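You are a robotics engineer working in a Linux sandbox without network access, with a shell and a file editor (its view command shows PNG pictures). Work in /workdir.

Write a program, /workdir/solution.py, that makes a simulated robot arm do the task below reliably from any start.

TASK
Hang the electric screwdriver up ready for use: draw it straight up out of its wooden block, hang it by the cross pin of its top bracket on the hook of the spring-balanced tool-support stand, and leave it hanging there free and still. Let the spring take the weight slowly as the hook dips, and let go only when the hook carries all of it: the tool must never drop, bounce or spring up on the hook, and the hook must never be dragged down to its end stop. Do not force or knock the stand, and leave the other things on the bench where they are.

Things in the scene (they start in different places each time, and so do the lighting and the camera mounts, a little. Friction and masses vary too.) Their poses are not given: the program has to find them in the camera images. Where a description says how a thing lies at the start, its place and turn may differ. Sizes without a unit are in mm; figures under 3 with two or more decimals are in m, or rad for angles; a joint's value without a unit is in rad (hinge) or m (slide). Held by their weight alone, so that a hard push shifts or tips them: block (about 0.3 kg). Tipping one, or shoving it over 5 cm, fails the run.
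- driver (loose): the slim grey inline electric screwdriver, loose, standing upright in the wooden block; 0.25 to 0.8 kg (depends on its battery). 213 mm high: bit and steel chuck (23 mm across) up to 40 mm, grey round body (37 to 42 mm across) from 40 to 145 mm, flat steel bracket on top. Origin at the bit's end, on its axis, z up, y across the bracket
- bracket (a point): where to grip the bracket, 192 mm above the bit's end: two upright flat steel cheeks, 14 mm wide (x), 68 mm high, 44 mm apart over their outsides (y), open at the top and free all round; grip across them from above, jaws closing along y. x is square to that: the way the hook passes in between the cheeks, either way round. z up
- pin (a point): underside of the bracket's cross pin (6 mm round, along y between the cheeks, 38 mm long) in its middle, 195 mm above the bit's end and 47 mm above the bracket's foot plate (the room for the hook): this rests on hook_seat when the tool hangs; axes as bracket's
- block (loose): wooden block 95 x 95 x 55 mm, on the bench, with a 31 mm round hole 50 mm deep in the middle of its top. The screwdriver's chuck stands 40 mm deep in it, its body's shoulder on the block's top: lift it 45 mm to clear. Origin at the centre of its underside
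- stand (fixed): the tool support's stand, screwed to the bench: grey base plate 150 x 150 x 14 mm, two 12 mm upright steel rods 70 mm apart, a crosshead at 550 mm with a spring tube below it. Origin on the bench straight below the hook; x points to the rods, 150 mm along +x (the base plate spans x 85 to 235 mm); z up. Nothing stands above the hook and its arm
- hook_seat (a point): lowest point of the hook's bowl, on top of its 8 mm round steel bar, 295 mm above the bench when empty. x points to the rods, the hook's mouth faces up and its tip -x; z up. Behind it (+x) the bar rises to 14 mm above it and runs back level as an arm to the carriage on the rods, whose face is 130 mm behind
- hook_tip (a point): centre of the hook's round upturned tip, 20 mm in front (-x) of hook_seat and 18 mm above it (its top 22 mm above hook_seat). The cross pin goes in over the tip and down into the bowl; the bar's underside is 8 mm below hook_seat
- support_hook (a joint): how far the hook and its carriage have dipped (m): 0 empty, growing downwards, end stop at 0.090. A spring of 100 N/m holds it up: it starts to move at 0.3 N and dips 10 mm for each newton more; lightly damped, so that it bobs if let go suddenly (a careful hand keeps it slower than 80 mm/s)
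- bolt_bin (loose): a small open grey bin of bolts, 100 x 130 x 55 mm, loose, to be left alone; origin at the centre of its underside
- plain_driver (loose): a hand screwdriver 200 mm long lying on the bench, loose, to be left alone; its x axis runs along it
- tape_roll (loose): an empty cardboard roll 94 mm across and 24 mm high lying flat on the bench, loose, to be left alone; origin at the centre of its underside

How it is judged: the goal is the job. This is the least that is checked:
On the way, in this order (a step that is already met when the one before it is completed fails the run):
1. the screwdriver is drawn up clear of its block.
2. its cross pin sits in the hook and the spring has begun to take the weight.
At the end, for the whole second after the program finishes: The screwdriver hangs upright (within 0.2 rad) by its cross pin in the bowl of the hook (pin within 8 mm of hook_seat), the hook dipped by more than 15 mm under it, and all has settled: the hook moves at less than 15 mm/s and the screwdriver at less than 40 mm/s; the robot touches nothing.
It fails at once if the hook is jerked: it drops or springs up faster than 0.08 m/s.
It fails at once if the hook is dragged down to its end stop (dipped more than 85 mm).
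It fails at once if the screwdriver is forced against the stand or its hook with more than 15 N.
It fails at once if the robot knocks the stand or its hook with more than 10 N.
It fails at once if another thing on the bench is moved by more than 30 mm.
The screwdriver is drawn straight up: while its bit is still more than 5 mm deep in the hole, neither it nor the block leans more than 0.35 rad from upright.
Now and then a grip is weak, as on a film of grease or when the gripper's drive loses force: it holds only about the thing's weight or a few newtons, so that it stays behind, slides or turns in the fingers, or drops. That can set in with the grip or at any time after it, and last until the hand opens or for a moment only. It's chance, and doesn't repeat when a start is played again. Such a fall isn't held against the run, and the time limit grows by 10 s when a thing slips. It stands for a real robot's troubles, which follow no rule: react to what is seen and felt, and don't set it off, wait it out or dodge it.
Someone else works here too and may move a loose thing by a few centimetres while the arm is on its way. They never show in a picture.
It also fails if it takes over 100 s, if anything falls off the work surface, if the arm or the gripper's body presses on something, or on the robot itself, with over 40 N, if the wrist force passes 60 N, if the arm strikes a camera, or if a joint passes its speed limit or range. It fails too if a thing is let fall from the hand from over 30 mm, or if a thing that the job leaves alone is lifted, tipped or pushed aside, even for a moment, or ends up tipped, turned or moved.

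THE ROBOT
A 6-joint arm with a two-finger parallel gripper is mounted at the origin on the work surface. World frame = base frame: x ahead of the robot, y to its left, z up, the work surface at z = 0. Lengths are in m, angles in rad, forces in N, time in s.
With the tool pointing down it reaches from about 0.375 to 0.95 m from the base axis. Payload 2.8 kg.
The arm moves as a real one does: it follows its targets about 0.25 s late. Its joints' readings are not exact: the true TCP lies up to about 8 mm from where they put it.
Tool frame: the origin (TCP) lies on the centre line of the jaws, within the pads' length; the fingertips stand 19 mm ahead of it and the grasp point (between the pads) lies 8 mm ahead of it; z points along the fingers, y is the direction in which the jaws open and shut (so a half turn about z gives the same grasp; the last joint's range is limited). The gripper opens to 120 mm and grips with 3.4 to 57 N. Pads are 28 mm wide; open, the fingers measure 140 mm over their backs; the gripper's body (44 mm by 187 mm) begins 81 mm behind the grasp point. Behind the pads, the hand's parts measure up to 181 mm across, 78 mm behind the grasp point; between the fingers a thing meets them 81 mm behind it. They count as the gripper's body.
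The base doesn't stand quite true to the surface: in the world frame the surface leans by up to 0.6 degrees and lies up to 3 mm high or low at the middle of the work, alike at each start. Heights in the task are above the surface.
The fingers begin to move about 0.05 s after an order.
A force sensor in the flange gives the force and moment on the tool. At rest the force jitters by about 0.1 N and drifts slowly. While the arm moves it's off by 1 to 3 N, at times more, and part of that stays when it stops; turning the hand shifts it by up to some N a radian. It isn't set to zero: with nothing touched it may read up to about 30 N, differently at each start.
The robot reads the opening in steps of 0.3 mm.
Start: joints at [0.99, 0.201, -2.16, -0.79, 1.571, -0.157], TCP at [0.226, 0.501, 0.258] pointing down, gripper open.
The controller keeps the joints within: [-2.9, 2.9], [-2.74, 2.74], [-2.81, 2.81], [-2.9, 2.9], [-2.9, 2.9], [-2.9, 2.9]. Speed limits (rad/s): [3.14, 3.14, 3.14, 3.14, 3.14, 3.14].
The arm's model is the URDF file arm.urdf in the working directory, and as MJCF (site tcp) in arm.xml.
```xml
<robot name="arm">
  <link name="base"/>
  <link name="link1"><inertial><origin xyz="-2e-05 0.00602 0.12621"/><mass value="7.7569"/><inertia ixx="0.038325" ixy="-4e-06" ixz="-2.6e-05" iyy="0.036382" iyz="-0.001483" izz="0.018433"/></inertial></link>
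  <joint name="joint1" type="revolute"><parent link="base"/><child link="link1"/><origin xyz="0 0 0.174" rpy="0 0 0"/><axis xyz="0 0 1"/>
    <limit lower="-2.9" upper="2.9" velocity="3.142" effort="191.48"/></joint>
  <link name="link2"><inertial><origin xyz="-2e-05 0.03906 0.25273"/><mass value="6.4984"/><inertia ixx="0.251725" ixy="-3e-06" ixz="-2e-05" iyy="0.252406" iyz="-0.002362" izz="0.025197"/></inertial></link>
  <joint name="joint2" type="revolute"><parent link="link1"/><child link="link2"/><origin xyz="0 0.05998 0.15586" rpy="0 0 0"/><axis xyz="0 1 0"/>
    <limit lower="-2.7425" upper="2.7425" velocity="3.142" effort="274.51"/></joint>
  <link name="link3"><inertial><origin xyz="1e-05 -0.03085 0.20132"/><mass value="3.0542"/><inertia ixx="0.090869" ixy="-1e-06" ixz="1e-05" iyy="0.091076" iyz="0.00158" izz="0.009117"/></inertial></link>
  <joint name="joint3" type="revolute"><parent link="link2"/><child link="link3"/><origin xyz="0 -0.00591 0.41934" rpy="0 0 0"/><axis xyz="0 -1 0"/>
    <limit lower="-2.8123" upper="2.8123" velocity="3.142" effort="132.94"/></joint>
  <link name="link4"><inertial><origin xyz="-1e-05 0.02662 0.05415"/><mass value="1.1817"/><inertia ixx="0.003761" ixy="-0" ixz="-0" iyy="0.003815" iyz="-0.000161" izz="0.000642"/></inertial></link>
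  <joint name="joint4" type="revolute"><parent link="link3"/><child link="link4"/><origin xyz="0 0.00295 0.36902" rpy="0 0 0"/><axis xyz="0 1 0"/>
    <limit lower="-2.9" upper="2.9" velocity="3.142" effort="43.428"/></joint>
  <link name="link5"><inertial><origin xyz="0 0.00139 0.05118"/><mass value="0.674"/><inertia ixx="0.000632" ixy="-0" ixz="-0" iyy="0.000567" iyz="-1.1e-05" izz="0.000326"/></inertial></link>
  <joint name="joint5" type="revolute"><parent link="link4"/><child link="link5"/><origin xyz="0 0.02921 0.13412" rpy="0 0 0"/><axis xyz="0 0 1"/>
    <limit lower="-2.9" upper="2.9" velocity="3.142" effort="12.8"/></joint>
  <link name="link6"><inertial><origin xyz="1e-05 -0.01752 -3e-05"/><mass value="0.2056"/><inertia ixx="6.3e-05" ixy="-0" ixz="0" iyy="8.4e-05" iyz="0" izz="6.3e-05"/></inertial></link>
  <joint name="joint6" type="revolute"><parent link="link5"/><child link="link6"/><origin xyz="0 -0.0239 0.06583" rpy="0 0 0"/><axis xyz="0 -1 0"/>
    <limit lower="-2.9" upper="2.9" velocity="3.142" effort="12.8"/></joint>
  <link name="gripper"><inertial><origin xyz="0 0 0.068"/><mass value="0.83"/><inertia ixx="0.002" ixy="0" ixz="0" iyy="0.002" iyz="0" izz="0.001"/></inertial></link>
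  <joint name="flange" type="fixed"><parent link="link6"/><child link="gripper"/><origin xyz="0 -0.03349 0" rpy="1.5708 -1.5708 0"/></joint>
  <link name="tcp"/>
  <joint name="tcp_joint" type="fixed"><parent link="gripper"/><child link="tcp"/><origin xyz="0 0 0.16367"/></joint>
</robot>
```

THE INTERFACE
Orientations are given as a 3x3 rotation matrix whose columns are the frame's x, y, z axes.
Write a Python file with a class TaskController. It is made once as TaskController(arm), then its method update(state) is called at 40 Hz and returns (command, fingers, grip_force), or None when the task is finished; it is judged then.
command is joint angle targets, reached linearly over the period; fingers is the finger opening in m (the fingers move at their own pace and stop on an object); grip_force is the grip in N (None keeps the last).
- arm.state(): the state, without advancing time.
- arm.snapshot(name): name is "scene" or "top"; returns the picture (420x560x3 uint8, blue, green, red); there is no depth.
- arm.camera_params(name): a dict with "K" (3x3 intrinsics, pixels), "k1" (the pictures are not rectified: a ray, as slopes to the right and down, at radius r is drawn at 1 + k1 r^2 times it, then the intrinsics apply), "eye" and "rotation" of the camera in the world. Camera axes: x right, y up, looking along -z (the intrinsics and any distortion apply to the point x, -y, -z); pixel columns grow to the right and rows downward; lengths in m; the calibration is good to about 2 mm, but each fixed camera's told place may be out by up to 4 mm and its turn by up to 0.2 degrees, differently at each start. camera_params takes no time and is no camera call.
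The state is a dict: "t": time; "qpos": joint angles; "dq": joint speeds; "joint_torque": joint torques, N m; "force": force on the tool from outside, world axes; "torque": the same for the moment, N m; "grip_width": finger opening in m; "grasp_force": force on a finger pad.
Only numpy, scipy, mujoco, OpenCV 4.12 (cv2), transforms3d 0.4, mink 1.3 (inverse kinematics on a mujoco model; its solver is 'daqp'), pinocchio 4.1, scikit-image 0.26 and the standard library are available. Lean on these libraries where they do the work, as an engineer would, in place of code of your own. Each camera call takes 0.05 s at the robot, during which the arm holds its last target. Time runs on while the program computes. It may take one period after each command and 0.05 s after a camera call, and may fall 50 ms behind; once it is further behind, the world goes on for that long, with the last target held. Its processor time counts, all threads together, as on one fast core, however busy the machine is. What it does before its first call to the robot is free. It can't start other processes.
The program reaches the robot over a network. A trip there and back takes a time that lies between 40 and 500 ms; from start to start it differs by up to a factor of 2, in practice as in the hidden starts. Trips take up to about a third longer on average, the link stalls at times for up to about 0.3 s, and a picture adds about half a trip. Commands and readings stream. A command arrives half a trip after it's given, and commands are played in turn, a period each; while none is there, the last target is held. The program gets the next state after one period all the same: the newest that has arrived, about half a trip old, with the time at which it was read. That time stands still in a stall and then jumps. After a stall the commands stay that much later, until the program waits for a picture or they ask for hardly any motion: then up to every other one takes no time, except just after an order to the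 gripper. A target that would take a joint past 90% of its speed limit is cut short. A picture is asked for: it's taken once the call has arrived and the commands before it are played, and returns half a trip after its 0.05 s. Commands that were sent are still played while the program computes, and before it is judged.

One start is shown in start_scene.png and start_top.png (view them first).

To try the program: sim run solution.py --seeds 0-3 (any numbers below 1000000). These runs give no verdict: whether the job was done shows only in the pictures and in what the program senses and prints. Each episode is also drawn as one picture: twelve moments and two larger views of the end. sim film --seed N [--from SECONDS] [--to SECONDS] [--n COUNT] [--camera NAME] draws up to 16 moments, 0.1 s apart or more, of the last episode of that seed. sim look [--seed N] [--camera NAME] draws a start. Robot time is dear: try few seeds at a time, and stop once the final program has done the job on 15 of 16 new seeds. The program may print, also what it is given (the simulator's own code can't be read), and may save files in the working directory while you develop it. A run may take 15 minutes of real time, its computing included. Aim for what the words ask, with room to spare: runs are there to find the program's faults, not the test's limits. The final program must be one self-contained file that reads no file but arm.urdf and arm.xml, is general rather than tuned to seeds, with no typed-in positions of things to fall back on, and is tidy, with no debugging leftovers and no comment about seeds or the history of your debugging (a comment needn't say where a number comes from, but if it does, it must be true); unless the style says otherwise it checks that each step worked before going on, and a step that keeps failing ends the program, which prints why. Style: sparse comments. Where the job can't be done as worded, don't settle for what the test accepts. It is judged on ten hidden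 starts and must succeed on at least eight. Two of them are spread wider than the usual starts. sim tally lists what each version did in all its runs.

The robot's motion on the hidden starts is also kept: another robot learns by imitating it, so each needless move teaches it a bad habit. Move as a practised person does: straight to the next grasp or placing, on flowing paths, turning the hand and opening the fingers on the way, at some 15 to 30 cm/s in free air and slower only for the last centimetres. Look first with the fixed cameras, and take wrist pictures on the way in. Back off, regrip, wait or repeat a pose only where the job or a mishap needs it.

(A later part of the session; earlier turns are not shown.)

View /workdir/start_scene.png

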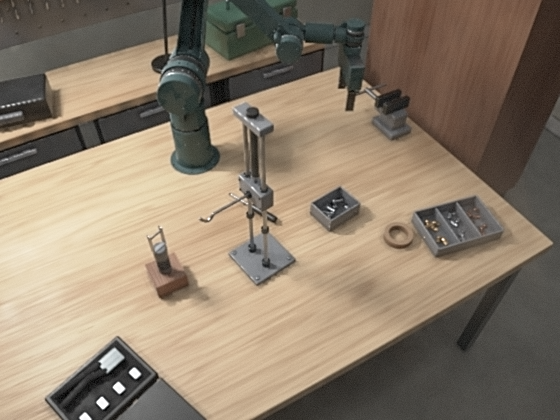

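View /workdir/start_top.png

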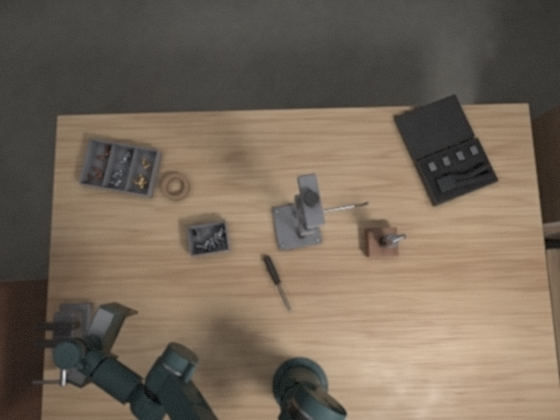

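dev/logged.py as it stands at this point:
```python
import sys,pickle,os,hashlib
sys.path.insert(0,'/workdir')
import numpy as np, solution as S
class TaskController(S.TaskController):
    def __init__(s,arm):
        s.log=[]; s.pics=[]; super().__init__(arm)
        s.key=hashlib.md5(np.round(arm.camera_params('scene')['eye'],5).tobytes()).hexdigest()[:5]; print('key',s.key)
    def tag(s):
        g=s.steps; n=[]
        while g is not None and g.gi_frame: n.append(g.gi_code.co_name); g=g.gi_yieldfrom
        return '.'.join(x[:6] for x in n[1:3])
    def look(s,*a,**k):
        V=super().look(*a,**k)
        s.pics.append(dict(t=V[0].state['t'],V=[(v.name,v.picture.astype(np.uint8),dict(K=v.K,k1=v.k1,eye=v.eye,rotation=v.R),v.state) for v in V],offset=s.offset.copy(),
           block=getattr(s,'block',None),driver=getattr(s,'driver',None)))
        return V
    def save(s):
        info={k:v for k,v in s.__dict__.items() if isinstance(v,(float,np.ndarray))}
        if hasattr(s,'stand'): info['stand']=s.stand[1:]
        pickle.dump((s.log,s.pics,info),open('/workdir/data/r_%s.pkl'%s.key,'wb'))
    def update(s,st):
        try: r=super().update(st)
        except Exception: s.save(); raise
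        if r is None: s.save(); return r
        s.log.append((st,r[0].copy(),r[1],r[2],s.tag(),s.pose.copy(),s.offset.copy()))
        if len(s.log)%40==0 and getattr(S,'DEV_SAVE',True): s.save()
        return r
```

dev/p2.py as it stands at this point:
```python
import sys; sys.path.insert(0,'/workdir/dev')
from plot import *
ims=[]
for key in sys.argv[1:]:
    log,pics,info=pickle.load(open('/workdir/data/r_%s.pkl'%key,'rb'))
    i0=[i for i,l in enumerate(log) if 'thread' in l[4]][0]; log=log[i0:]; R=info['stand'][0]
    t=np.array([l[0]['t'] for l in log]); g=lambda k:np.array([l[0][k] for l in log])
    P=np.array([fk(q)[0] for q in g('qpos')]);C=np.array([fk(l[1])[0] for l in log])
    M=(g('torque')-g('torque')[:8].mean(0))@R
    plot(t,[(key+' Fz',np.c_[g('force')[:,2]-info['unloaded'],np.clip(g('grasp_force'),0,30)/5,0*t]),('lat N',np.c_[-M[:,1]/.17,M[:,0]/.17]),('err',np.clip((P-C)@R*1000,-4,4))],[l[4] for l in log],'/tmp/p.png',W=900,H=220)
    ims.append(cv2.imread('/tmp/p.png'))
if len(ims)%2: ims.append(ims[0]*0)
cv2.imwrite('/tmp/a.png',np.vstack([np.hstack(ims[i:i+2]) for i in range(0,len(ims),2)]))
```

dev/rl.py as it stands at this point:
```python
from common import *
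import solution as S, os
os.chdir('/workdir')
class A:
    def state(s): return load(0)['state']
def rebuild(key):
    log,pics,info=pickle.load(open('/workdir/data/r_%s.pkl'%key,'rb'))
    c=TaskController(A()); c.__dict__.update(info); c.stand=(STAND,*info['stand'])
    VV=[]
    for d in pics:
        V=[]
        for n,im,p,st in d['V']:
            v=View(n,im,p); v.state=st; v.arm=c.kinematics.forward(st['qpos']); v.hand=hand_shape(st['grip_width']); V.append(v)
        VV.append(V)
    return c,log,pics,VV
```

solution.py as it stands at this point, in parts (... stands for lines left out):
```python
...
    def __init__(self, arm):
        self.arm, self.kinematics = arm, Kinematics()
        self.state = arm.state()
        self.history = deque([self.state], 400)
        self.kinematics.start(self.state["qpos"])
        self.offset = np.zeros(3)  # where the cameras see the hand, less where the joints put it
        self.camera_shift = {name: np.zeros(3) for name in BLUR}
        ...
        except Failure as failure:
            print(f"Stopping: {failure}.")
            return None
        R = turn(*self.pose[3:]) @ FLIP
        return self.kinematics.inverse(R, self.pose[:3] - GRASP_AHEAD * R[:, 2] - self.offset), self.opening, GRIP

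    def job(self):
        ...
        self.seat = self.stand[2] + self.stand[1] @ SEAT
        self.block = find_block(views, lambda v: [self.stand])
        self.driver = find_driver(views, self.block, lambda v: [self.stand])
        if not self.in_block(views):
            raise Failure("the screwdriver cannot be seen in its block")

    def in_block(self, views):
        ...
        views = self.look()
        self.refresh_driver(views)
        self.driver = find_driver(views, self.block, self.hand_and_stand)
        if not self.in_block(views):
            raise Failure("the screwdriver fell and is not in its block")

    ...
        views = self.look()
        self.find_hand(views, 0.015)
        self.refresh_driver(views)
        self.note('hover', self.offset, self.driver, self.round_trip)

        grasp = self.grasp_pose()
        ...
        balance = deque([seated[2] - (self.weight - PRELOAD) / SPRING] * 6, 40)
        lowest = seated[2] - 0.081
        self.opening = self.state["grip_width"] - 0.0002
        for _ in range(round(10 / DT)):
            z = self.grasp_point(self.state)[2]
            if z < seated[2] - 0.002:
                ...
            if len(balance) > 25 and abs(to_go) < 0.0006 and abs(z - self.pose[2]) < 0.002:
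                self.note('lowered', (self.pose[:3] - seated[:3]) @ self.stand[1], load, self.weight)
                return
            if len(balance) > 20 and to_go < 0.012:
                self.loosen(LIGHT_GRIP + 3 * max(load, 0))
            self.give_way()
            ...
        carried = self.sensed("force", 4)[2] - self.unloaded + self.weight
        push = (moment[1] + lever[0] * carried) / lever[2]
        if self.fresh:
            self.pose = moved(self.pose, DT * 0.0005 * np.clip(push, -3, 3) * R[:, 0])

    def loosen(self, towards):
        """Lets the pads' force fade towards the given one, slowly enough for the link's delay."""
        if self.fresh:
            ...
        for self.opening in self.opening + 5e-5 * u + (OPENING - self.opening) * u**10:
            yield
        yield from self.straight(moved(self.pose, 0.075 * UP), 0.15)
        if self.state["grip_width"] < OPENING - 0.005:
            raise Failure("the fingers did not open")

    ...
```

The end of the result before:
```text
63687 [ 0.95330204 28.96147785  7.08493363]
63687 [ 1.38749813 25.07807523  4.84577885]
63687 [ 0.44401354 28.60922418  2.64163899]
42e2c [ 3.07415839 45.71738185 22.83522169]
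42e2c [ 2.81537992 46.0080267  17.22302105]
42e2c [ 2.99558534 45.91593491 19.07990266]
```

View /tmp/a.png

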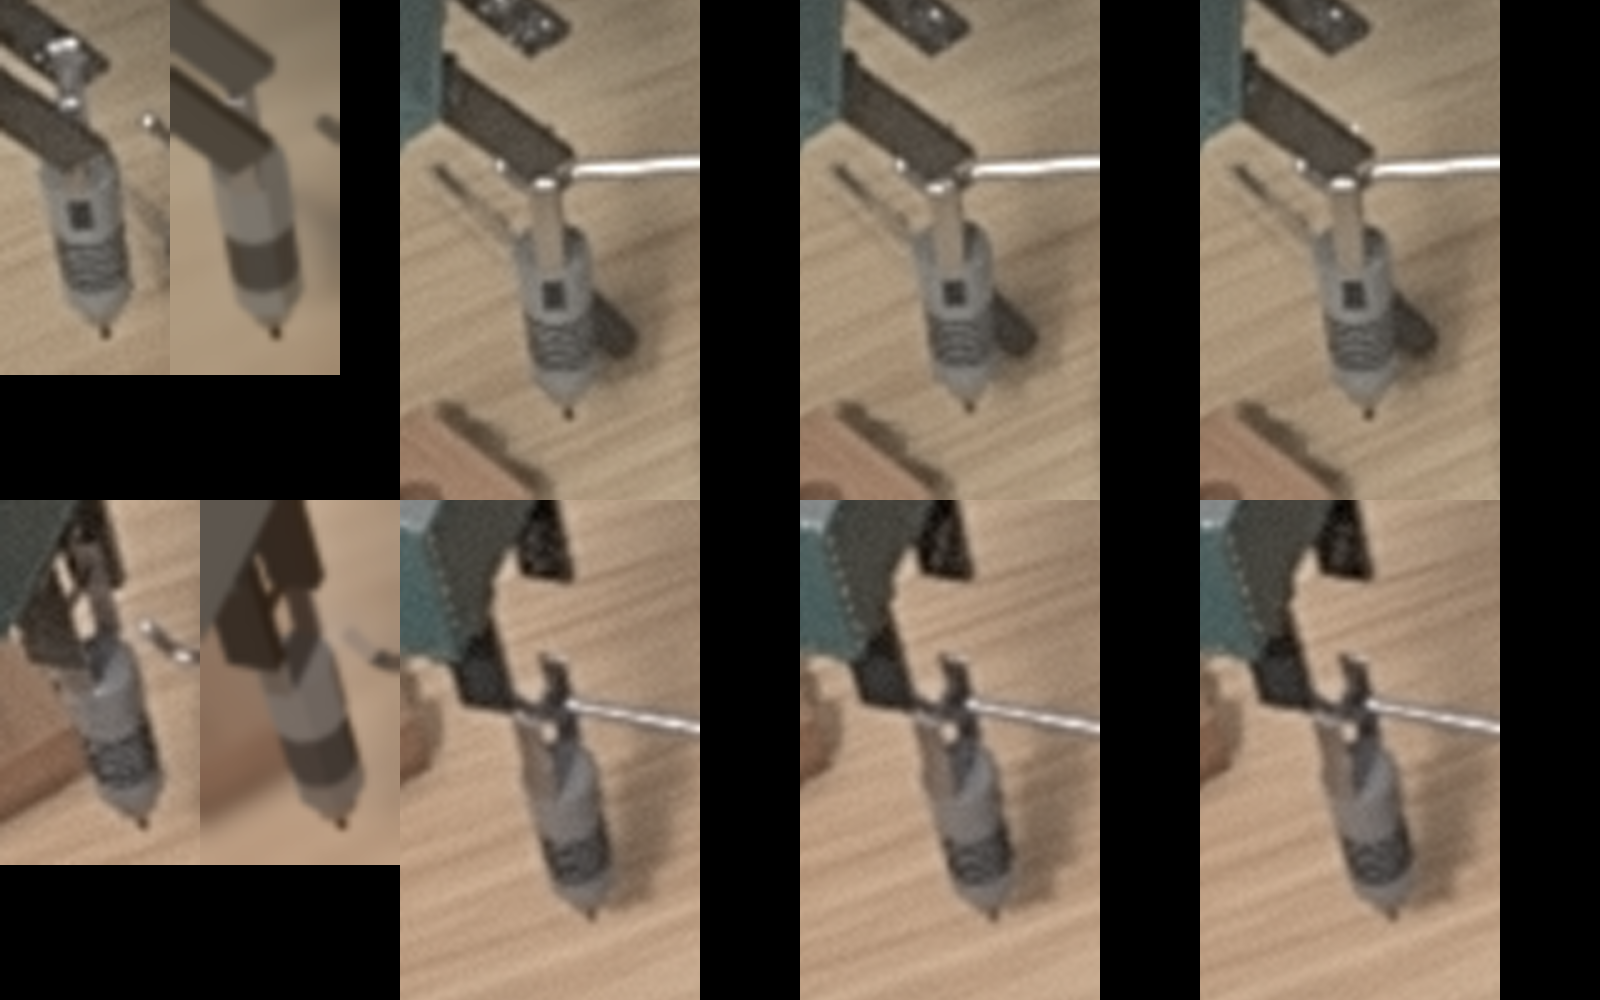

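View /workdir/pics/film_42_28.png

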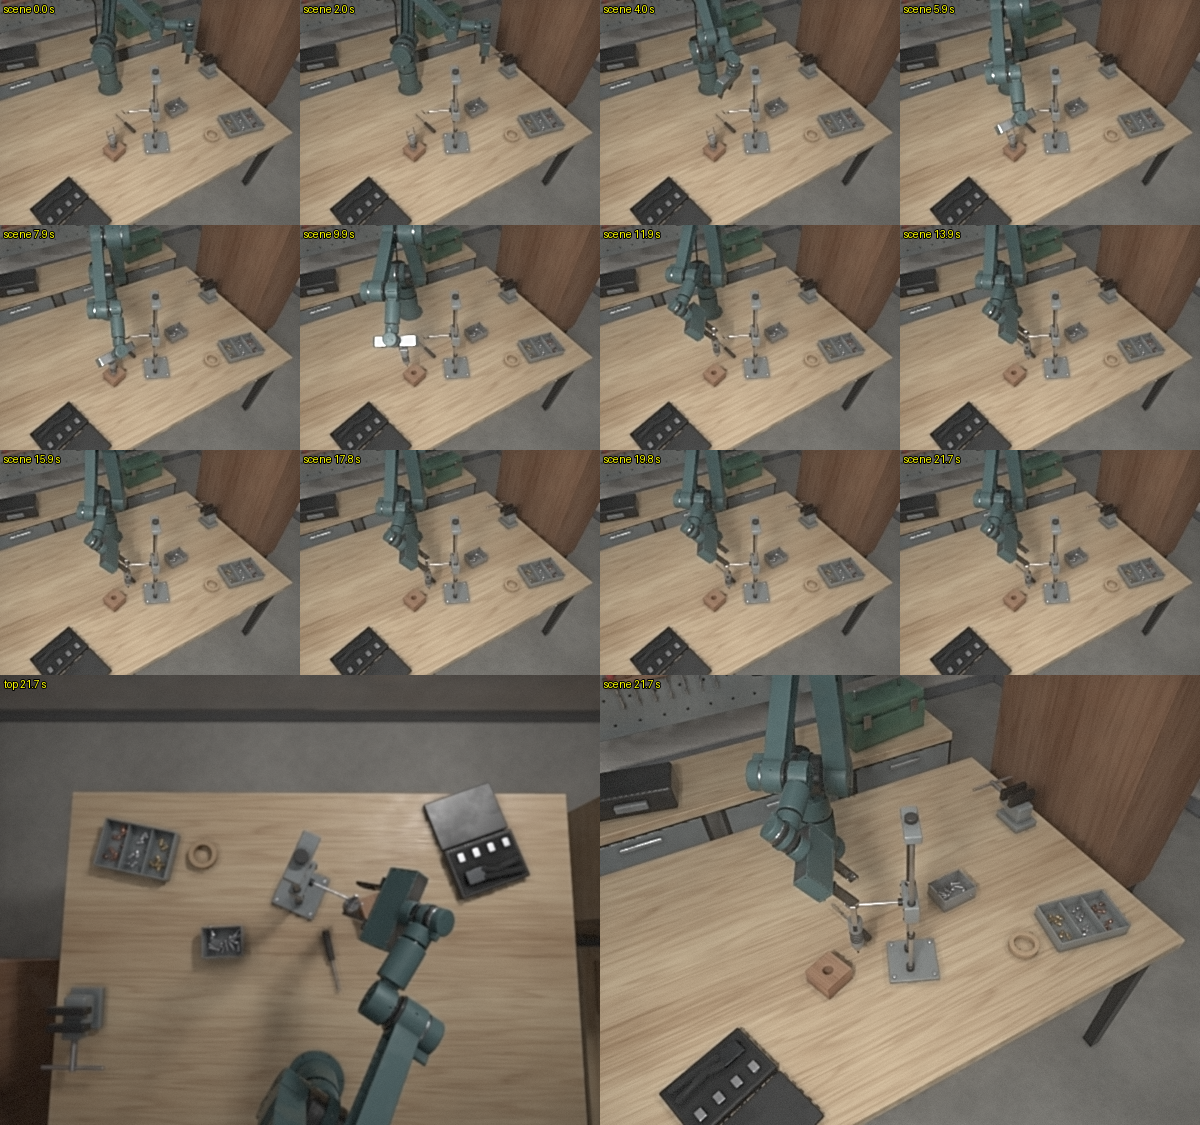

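```bash
cd /workdir; python3 - <<'E'
s=open('solution.py').read()
def rep(a,b):
    global s
    assert a in s,a
    s=s.replace(a,b)
a=s.index("    def loosen(self"); b=s.index("        if self.state[\"grip_width\"] < OPENING - 0.005")
s=s[:a]+'''    def pad_force(self):
        """What the pads will press with once the orders still under way have acted."""
        under_way = self.orders[-round((self.round_trip + 0.35) / DT)]
        return self.state["grasp_force"] - PAD_STIFFNESS * (self.opening - under_way)

    def loosen(self, towards):
        if self.fresh:
            self.opening += DT / 0.25 * max(self.pad_force() - towards, 0) / PAD_STIFFNESS

    def let_go(self):
        """Eases the grip away, so that the pin slides the last bit into the bowl without a jolt."""
        for _ in range(round(3.0 / DT)):
            self.loosen(-0.5)
            if self.state["grasp_force"] > 6:
                self.give_way()
            yield
            if self.state["grasp_force"] < 1.2:
                break
        self.hung = self.pose.copy()
        for self.opening in self.opening + np.geomspace(1e-5, OPENING - self.opening, 64) - 1e-5:
            yield
        yield from self.straight(moved(self.pose, 0.075 * turn(*self.pose[3:])[:, 2]), 0.15)
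'''+s[b:]
rep("        R = turn(*self.pose[3:]) @ FLIP\n","        self.orders.append(self.opening)\n        R = turn(*self.pose[3:]) @ FLIP\n")
rep("        self.history = deque([self.state], 400)\n","        self.history, self.orders = deque([self.state], 400), deque([], 400)\n")
rep("if len(balance) > 20 and to_go < 0.012:","if tick * DT > self.round_trip + 0.45 and to_go < 0.012:")
rep("for _ in range(round(10 / DT)):","for tick in range(round(10 / DT)):")
rep("DT * 0.0005 * np.clip","DT * 0.0004 * np.clip")
rep("self.offset, self.driver, self.round_trip)","self.offset, self.driver, self.driver - self.first)")
rep("        if not self.in_block(views):\n            raise Failure(\"the screwdriver cannot","        self.first = self.driver\n        if not self.in_block(views):\n            raise Failure(\"the screwdriver cannot")
open('solution.py','w').write(s)
E
sim run dev/logged.py --seeds 8-13,15,16 | tee /tmp/o.txt | grep -v drawn;  python3 dev/p2.py $(grep ' key' /tmp/o.txt | awk '{print $2}')
```

```text
seed 8: ran (22.56 s, 0.88 s of it while the program computed)
  peaks (forces smoothed over 0.04 s; joint_speed as a share of its limit): {'wrist_N': 3.58, 'joint_speed': 0.41}
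  printed:
    key 211a8
    3.95 hover [ 0.0023  0.0003 -0.0026] [0.515  0.2865 2.7851] [0. 0. 0.]
    11.87 held [-0.0048  0.0006  0.0031] [ 0.0041 -0.0009 -0.0003]
    15.0 lowered [ 0.0002  0.     -0.022 ] 0.4937 2.7496
    20.02 ex 0.4751
    20.45 hang [ 1.2861 22.393  -1.1617]
    20.82 hang [ 1.2216 22.2955 -2.0906]
    The screwdriver hangs still; the hook has dipped 22 mm.
seed 9: ran (24.12 s, 1.09 s of it while the program computed)
  peaks (forces smoothed over 0.04 s; joint_speed as a share of its limit): {'wrist_N': 8.48, 'joint_speed': 0.27}
  printed:
    key 0c222
    3.98 hover [ 0.0001  0.0051 -0.0001] [0.5736 0.2481 0.1604] [0. 0. 0.]
    11.94 held [-0.0012  0.001   0.0159] [ 0.0014  0.0037 -0.0019]
    17.44 lowered [ 0.0011 -0.     -0.0718] 0.2479 7.2985
    21.59 ex 0.5594
    21.98 hang [ 1.5262 70.0998 -5.228 ]
    22.36 hang [ 1.3668 70.2618 -7.8495]
    The screwdriver hangs still; the hook has dipped 70 mm.
seed 10: ran (21.77 s, 0.9 s of it while the program computed)
  peaks (forces smoothed over 0.04 s; joint_speed as a share of its limit): {'wrist_N': 6.19, 'joint_speed': 0.49}
  printed:
    key e55ff
    5.04 hover [ 0.0002  0.0027 -0.0023] [ 0.41   -0.2502 -0.0193] [0. 0. 0.]
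    11.57 held [-0.006  -0.0012  0.0076] [ 0.0008  0.0026 -0.0018]
    15.91 lowered [ 0.0008 -0.     -0.0522] 0.358 5.2919
    19.43 ex 0.5885
    19.76 hang [ 0.3824 51.0467  0.1768]
    20.07 hang [ 0.4188 51.0234  0.2024]
    The screwdriver hangs still; the hook has dipped 51 mm.
seed 11: ran (23.32 s, 1.04 s of it while the program computed)
  peaks (forces smoothed over 0.04 s; joint_speed as a share of its limit): {'wrist_N': 5.12, 'joint_speed': 0.32}
  printed:
    key 35d1f
    3.96 hover [-0.005   0.0001  0.0005] [0.5147 0.2534 2.9233] [0. 0. 0.]
    11.9 held [0.0002 0.0038 0.0068] [-0.003  -0.0004  0.0006]
    15.82 lowered [ 0.0002  0.     -0.0366] 0.268 4.4799
    20.85 ex 0.4727
    21.2 hang [ 1.2481 40.6373  1.6249]
    21.58 hang [ 1.1285 40.7186  0.8121]
    The screwdriver hangs still; the hook has dipped 41 mm.
seed 12: ran (21.32 s, 0.87 s of it while the program computed)
  peaks (forces smoothed over 0.04 s; joint_speed as a share of its limit): {'wrist_N': 3.33, 'joint_speed': 0.32}
  printed:
    key 98fe2
    5.11 hover [ 0.0034  0.0023 -0.0007] [ 0.4121 -0.2299  2.8108] [0. 0. 0.]
    11.68 held [-0.0008 -0.0086 -0.0001] [ 0.0039  0.0019 -0.0012]
    14.93 lowered [ 0.0002 -0.     -0.0218] 0.3769 2.9396
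    18.7 ex 0.4641
    19.12 hang [ 1.6492 23.8761 -0.8119]
    19.54 hang [ 1.6982 24.1007 -1.1309]
    The screwdriver hangs still; the hook has dipped 24 mm.
seed 13: ran (23.72 s, 0.88 s of it while the program computed)
  peaks (forces smoothed over 0.04 s; joint_speed as a share of its limit): {'wrist_N': 7.41, 'joint_speed': 0.49}
  printed:
    key ebff3
    5.1 hover [ 0.001   0.0023 -0.0004] [ 0.489  -0.2385  2.8211] [0. 0. 0.]
    11.43 held [-0.0016  0.0034  0.0073] [ 0.0012  0.0018 -0.0007]
    15.75 lowered [ 0.0007 -0.     -0.0593] 0.7165 6.5007
    21.12 ex 0.6387
    21.47 hang [ 0.3416 61.5373 -4.3907]
    22.04 hang [ 0.4186 61.4901 -3.8553]
    The screwdriver hangs still; the hook has dipped 61 mm.
seed 15: ran (21.6 s, 0.85 s of it while the program computed)
  peaks (forces smoothed over 0.04 s; joint_speed as a share of its limit): {'wrist_N': 7.47, 'joint_speed': 0.35}
  printed:
    key c02ee
    3.47 hover [-0.0004  0.0033 -0.    ] [0.4008 0.3575 2.9122] [0. 0. 0.]
    10.94 held [ 0.003   0.0043 -0.0159] [ 0.0004  0.002  -0.0014]
    15.27 lowered [ 0.0008 -0.     -0.0579] 0.5587 6.4989
    19.16 ex 0.4316
    19.53 hang [ 1.2628 61.8473  3.2641]
    19.88 hang [ 1.4599 62.2528  5.0445]
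    The screwdriver hangs still; the hook has dipped 62 mm.
seed 16: ran (21.94 s, 0.86 s of it while the program computed)
  peaks (forces smoothed over 0.04 s; joint_speed as a share of its limit): {'wrist_N': 3.88, 'joint_speed': 0.25}
  printed:
    key 9e757
    5.13 hover [ 0.0009  0.0016 -0.0012] [ 0.4664 -0.2849  0.3551] [0. 0. 0.]
    11.43 held [-0.      0.0027  0.0051] [ 0.0016  0.0013 -0.0021]
    14.69 lowered [ 0.0002 -0.     -0.0262] 0.4426 3.2356
    19.68 ex 0.4992
    19.99 hang [  0.5958  26.6916 -12.1736]
    20.31 hang [ 0.6991 26.6261 -8.1371]
    The screwdriver hangs still; the hook has dipped 27 mm.
8 run
```

View /tmp/a.png

```bash
cd /workdir; python3 dev/plot.py data/r_98fe2.pkl 5 16; cp /tmp/a.png /tmp/b.png; cd dev; cat > t10.py <<'E'
from rl import *
ims=[]
for key in sys.argv[1:]:
    c,log,pics,VV=rebuild(key); V=VV[1]; off=pics[2]['offset']; c.offset=off
    d=find_driver(V[1:],c.block,c.hand_and_stand)
    d0=find_driver(VV[0][1:],c.block,lambda v:[c.stand]);d1=find_driver(VV[0][:1],c.block,lambda v:[c.stand])
    # per view hand offsets at fixed z
    per=[fit([v],lambda x,v:c.hand_things(np.r_[x,off[2]],v),off[:2],np.full(2,.001)) for v in V]
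    print(key,'first',c.driver.round(4),'hover',(d-c.driver).round(4),'scene0',(d0-c.driver).round(4),'top0',(d1-c.driver).round(4),'hand',[(p-off[:2]).round(4) for p in per])
    ims.append(show(V[1],[standing(c.driver),*c.hand_things(off,V[1])],[c.stand,(BLOCK,*on_bench(*c.block))],2.5))
    c.offset=pics[3]['offset']; v=VV[2][-1]; h=c.find_held(v); ims.append(show(v,c.held_driver(h,v),c.hand_and_stand(v),5))
sheet(ims,4,'/tmp/c.png')
E
python3 t10.py 211a8 e55ff 98fe2 b01bd 42e2c ec492
```

View /tmp/b.png

View /tmp/c.png

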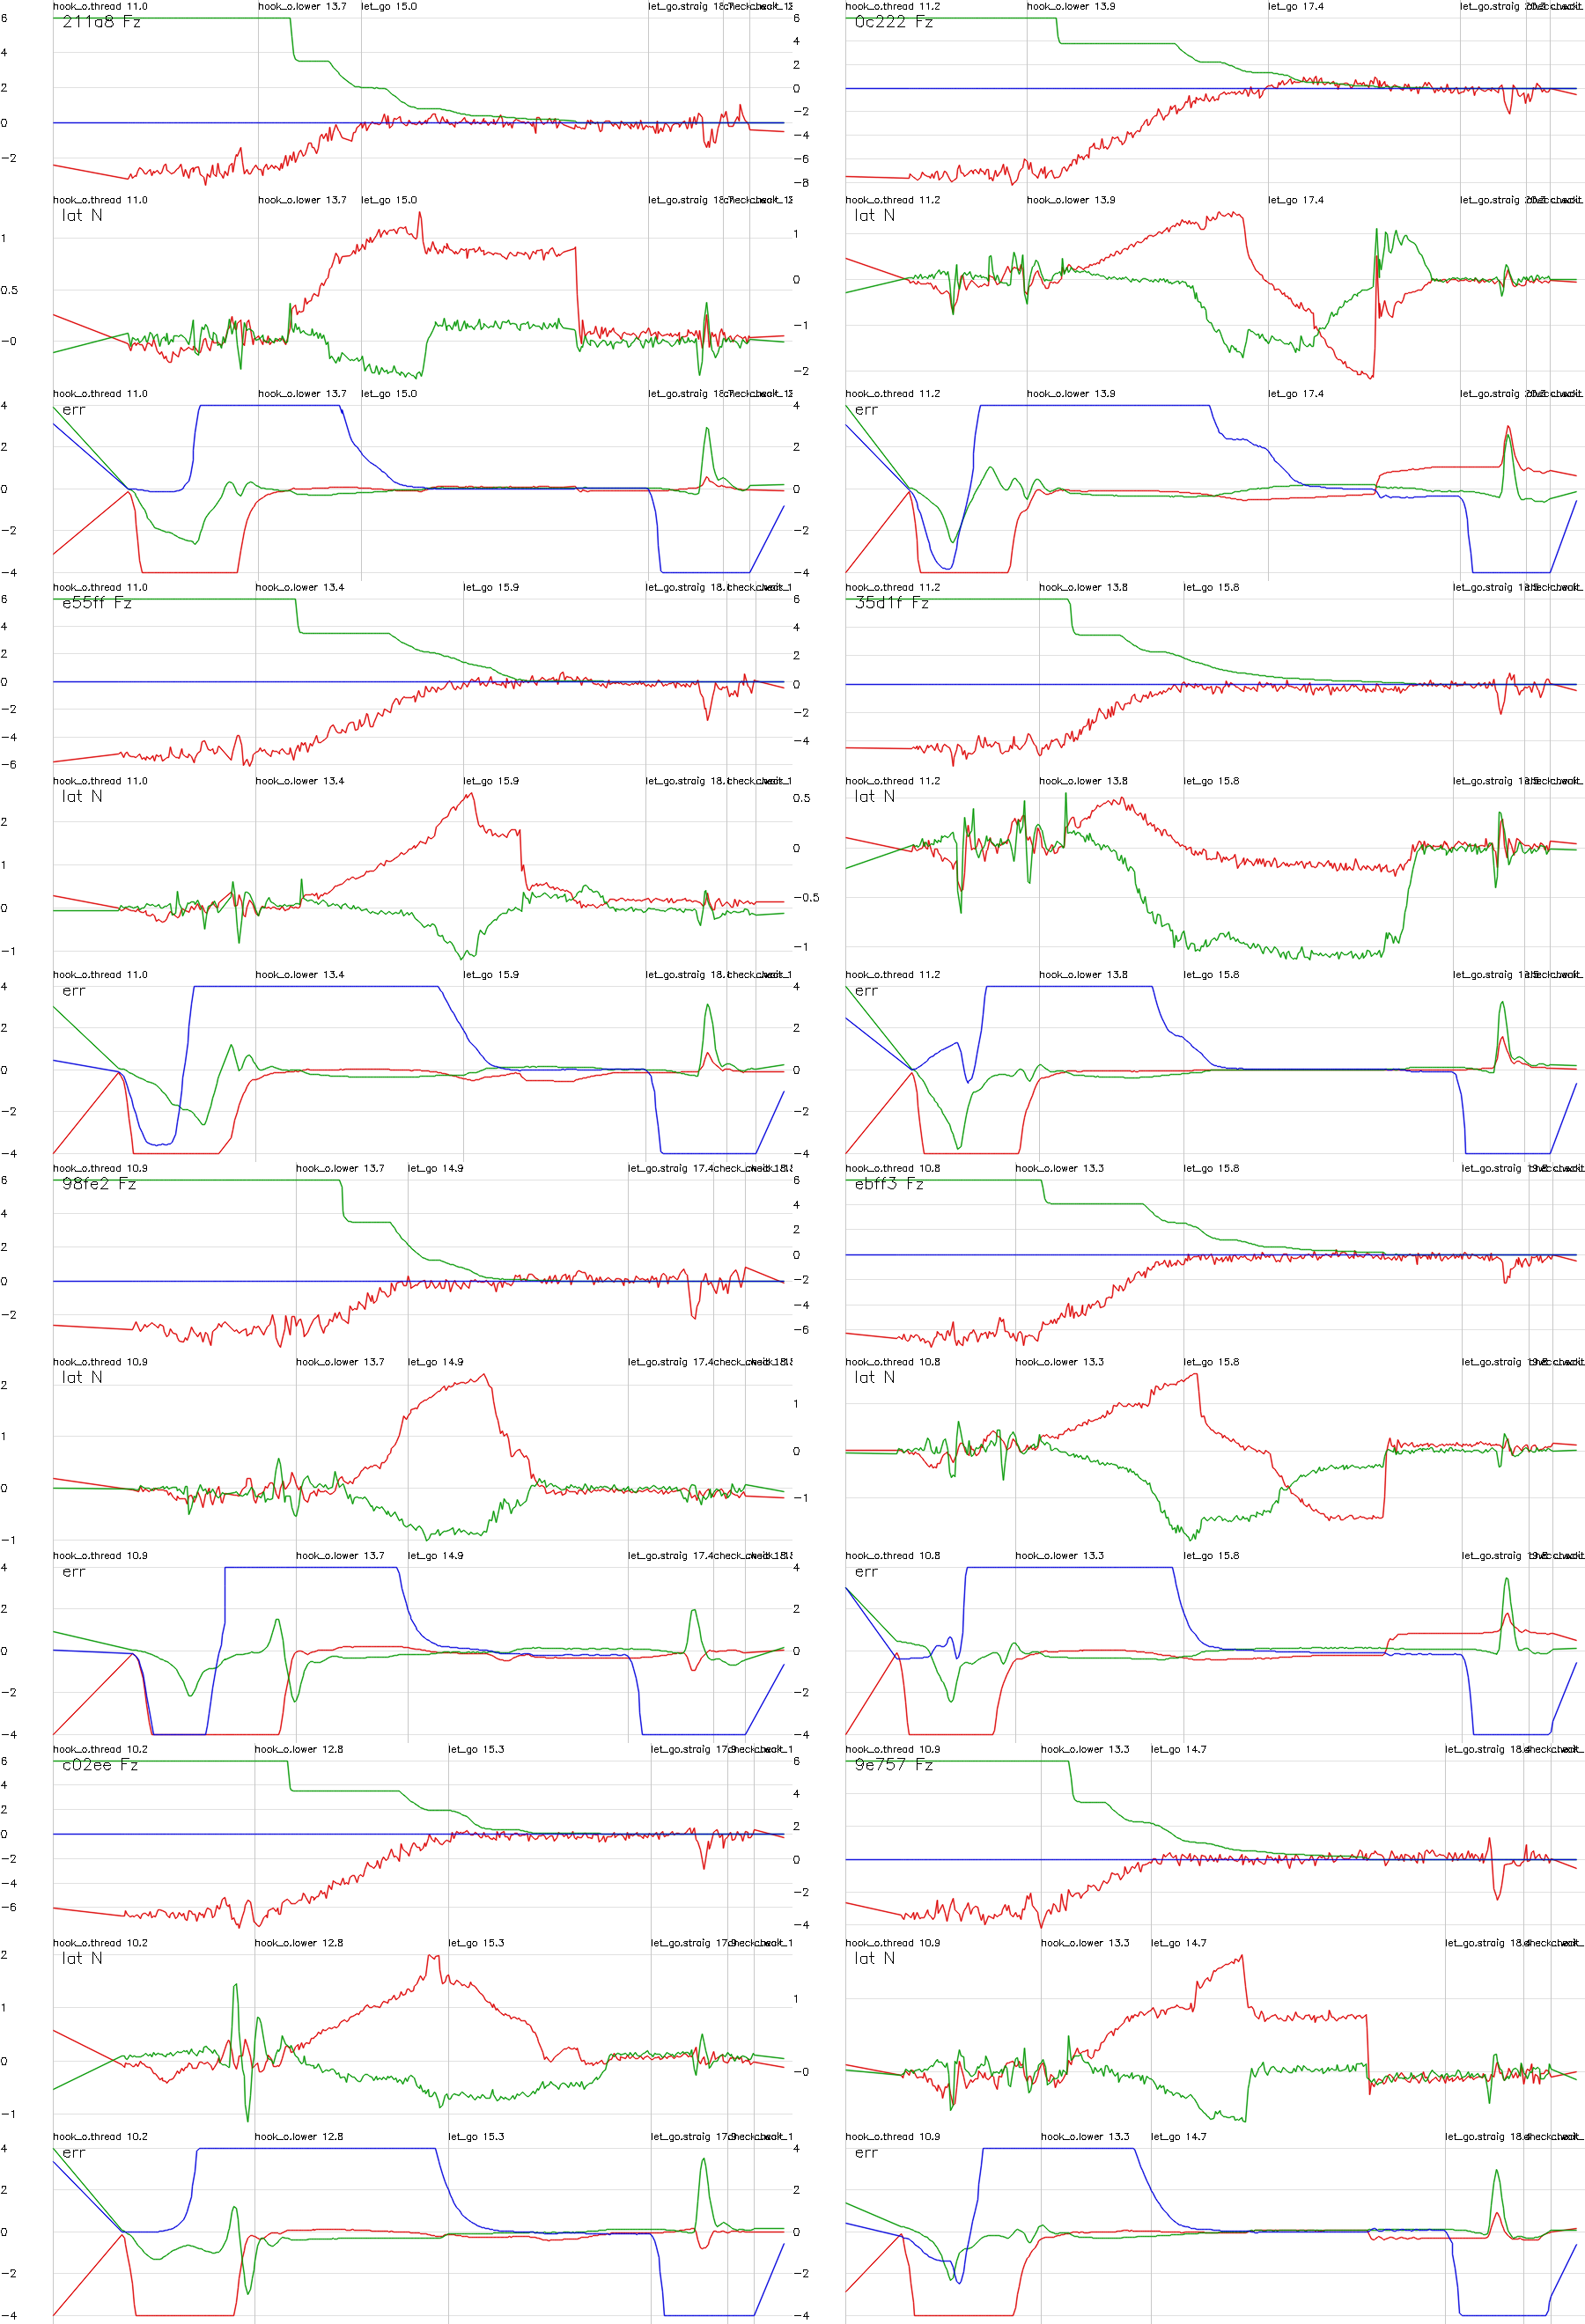

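```text
211a8 first [0.515  0.2865 2.7851] hover [ 0.0002 -0.0006 -0.0334] scene0 [ 0.0006 -0.0011 -0.0437] top0 [-0.0005  0.006   0.1111] hand [array([0.0006, 0.0006]), array([-0.    , -0.0001])]
e55ff first [ 0.41   -0.2502 -0.0193] hover [ 0.0002 -0.0002 -0.0607] scene0 [ 0.0002  0.0001 -0.0139] top0 [-0.0051 -0.0024  0.0617] hand [array([0.    , 0.0003]), array([ 0.    , -0.0002])]
98fe2 first [ 0.4121 -0.2299  2.8108] hover [ 0.0003 -0.0003  0.0026] scene0 [ 0.0005 -0.0004  0.0276] top0 [-0.0012  0.0004 -0.0438] hand [array([ 0.    , -0.0015]), array([0.0006, 0.0013])]
b01bd first [ 0.5065 -0.2091  2.951 ] hover [-0.0001  0.     -0.0025] scene0 [-0.0001 -0.     -0.0031] top0 [ 0.0024 -0.0004  0.0002] hand [array([ 0.0001, -0.0003]), array([-0.0001,  0.0002])]
42e2c first [ 0.3226 -0.3987  0.2836] hover [-0.0004  0.0002 -0.0546] scene0 [-0.0003  0.0002 -0.0577] top0 [ 0.0014 -0.0018  0.0873] hand [array([ 0.0001, -0.0003]), array([-0.0002,  0.0001])]
ec492 first [ 0.3795  0.2063 -0.1047] hover [ 0.0001 -0.0001  0.0253] scene0 [ 0.0001 -0.0001  0.0226] top0 [ 0.0041 -0.0062  3.1023] hand [array([0., 0.]), array([ 0., -0.])]
```

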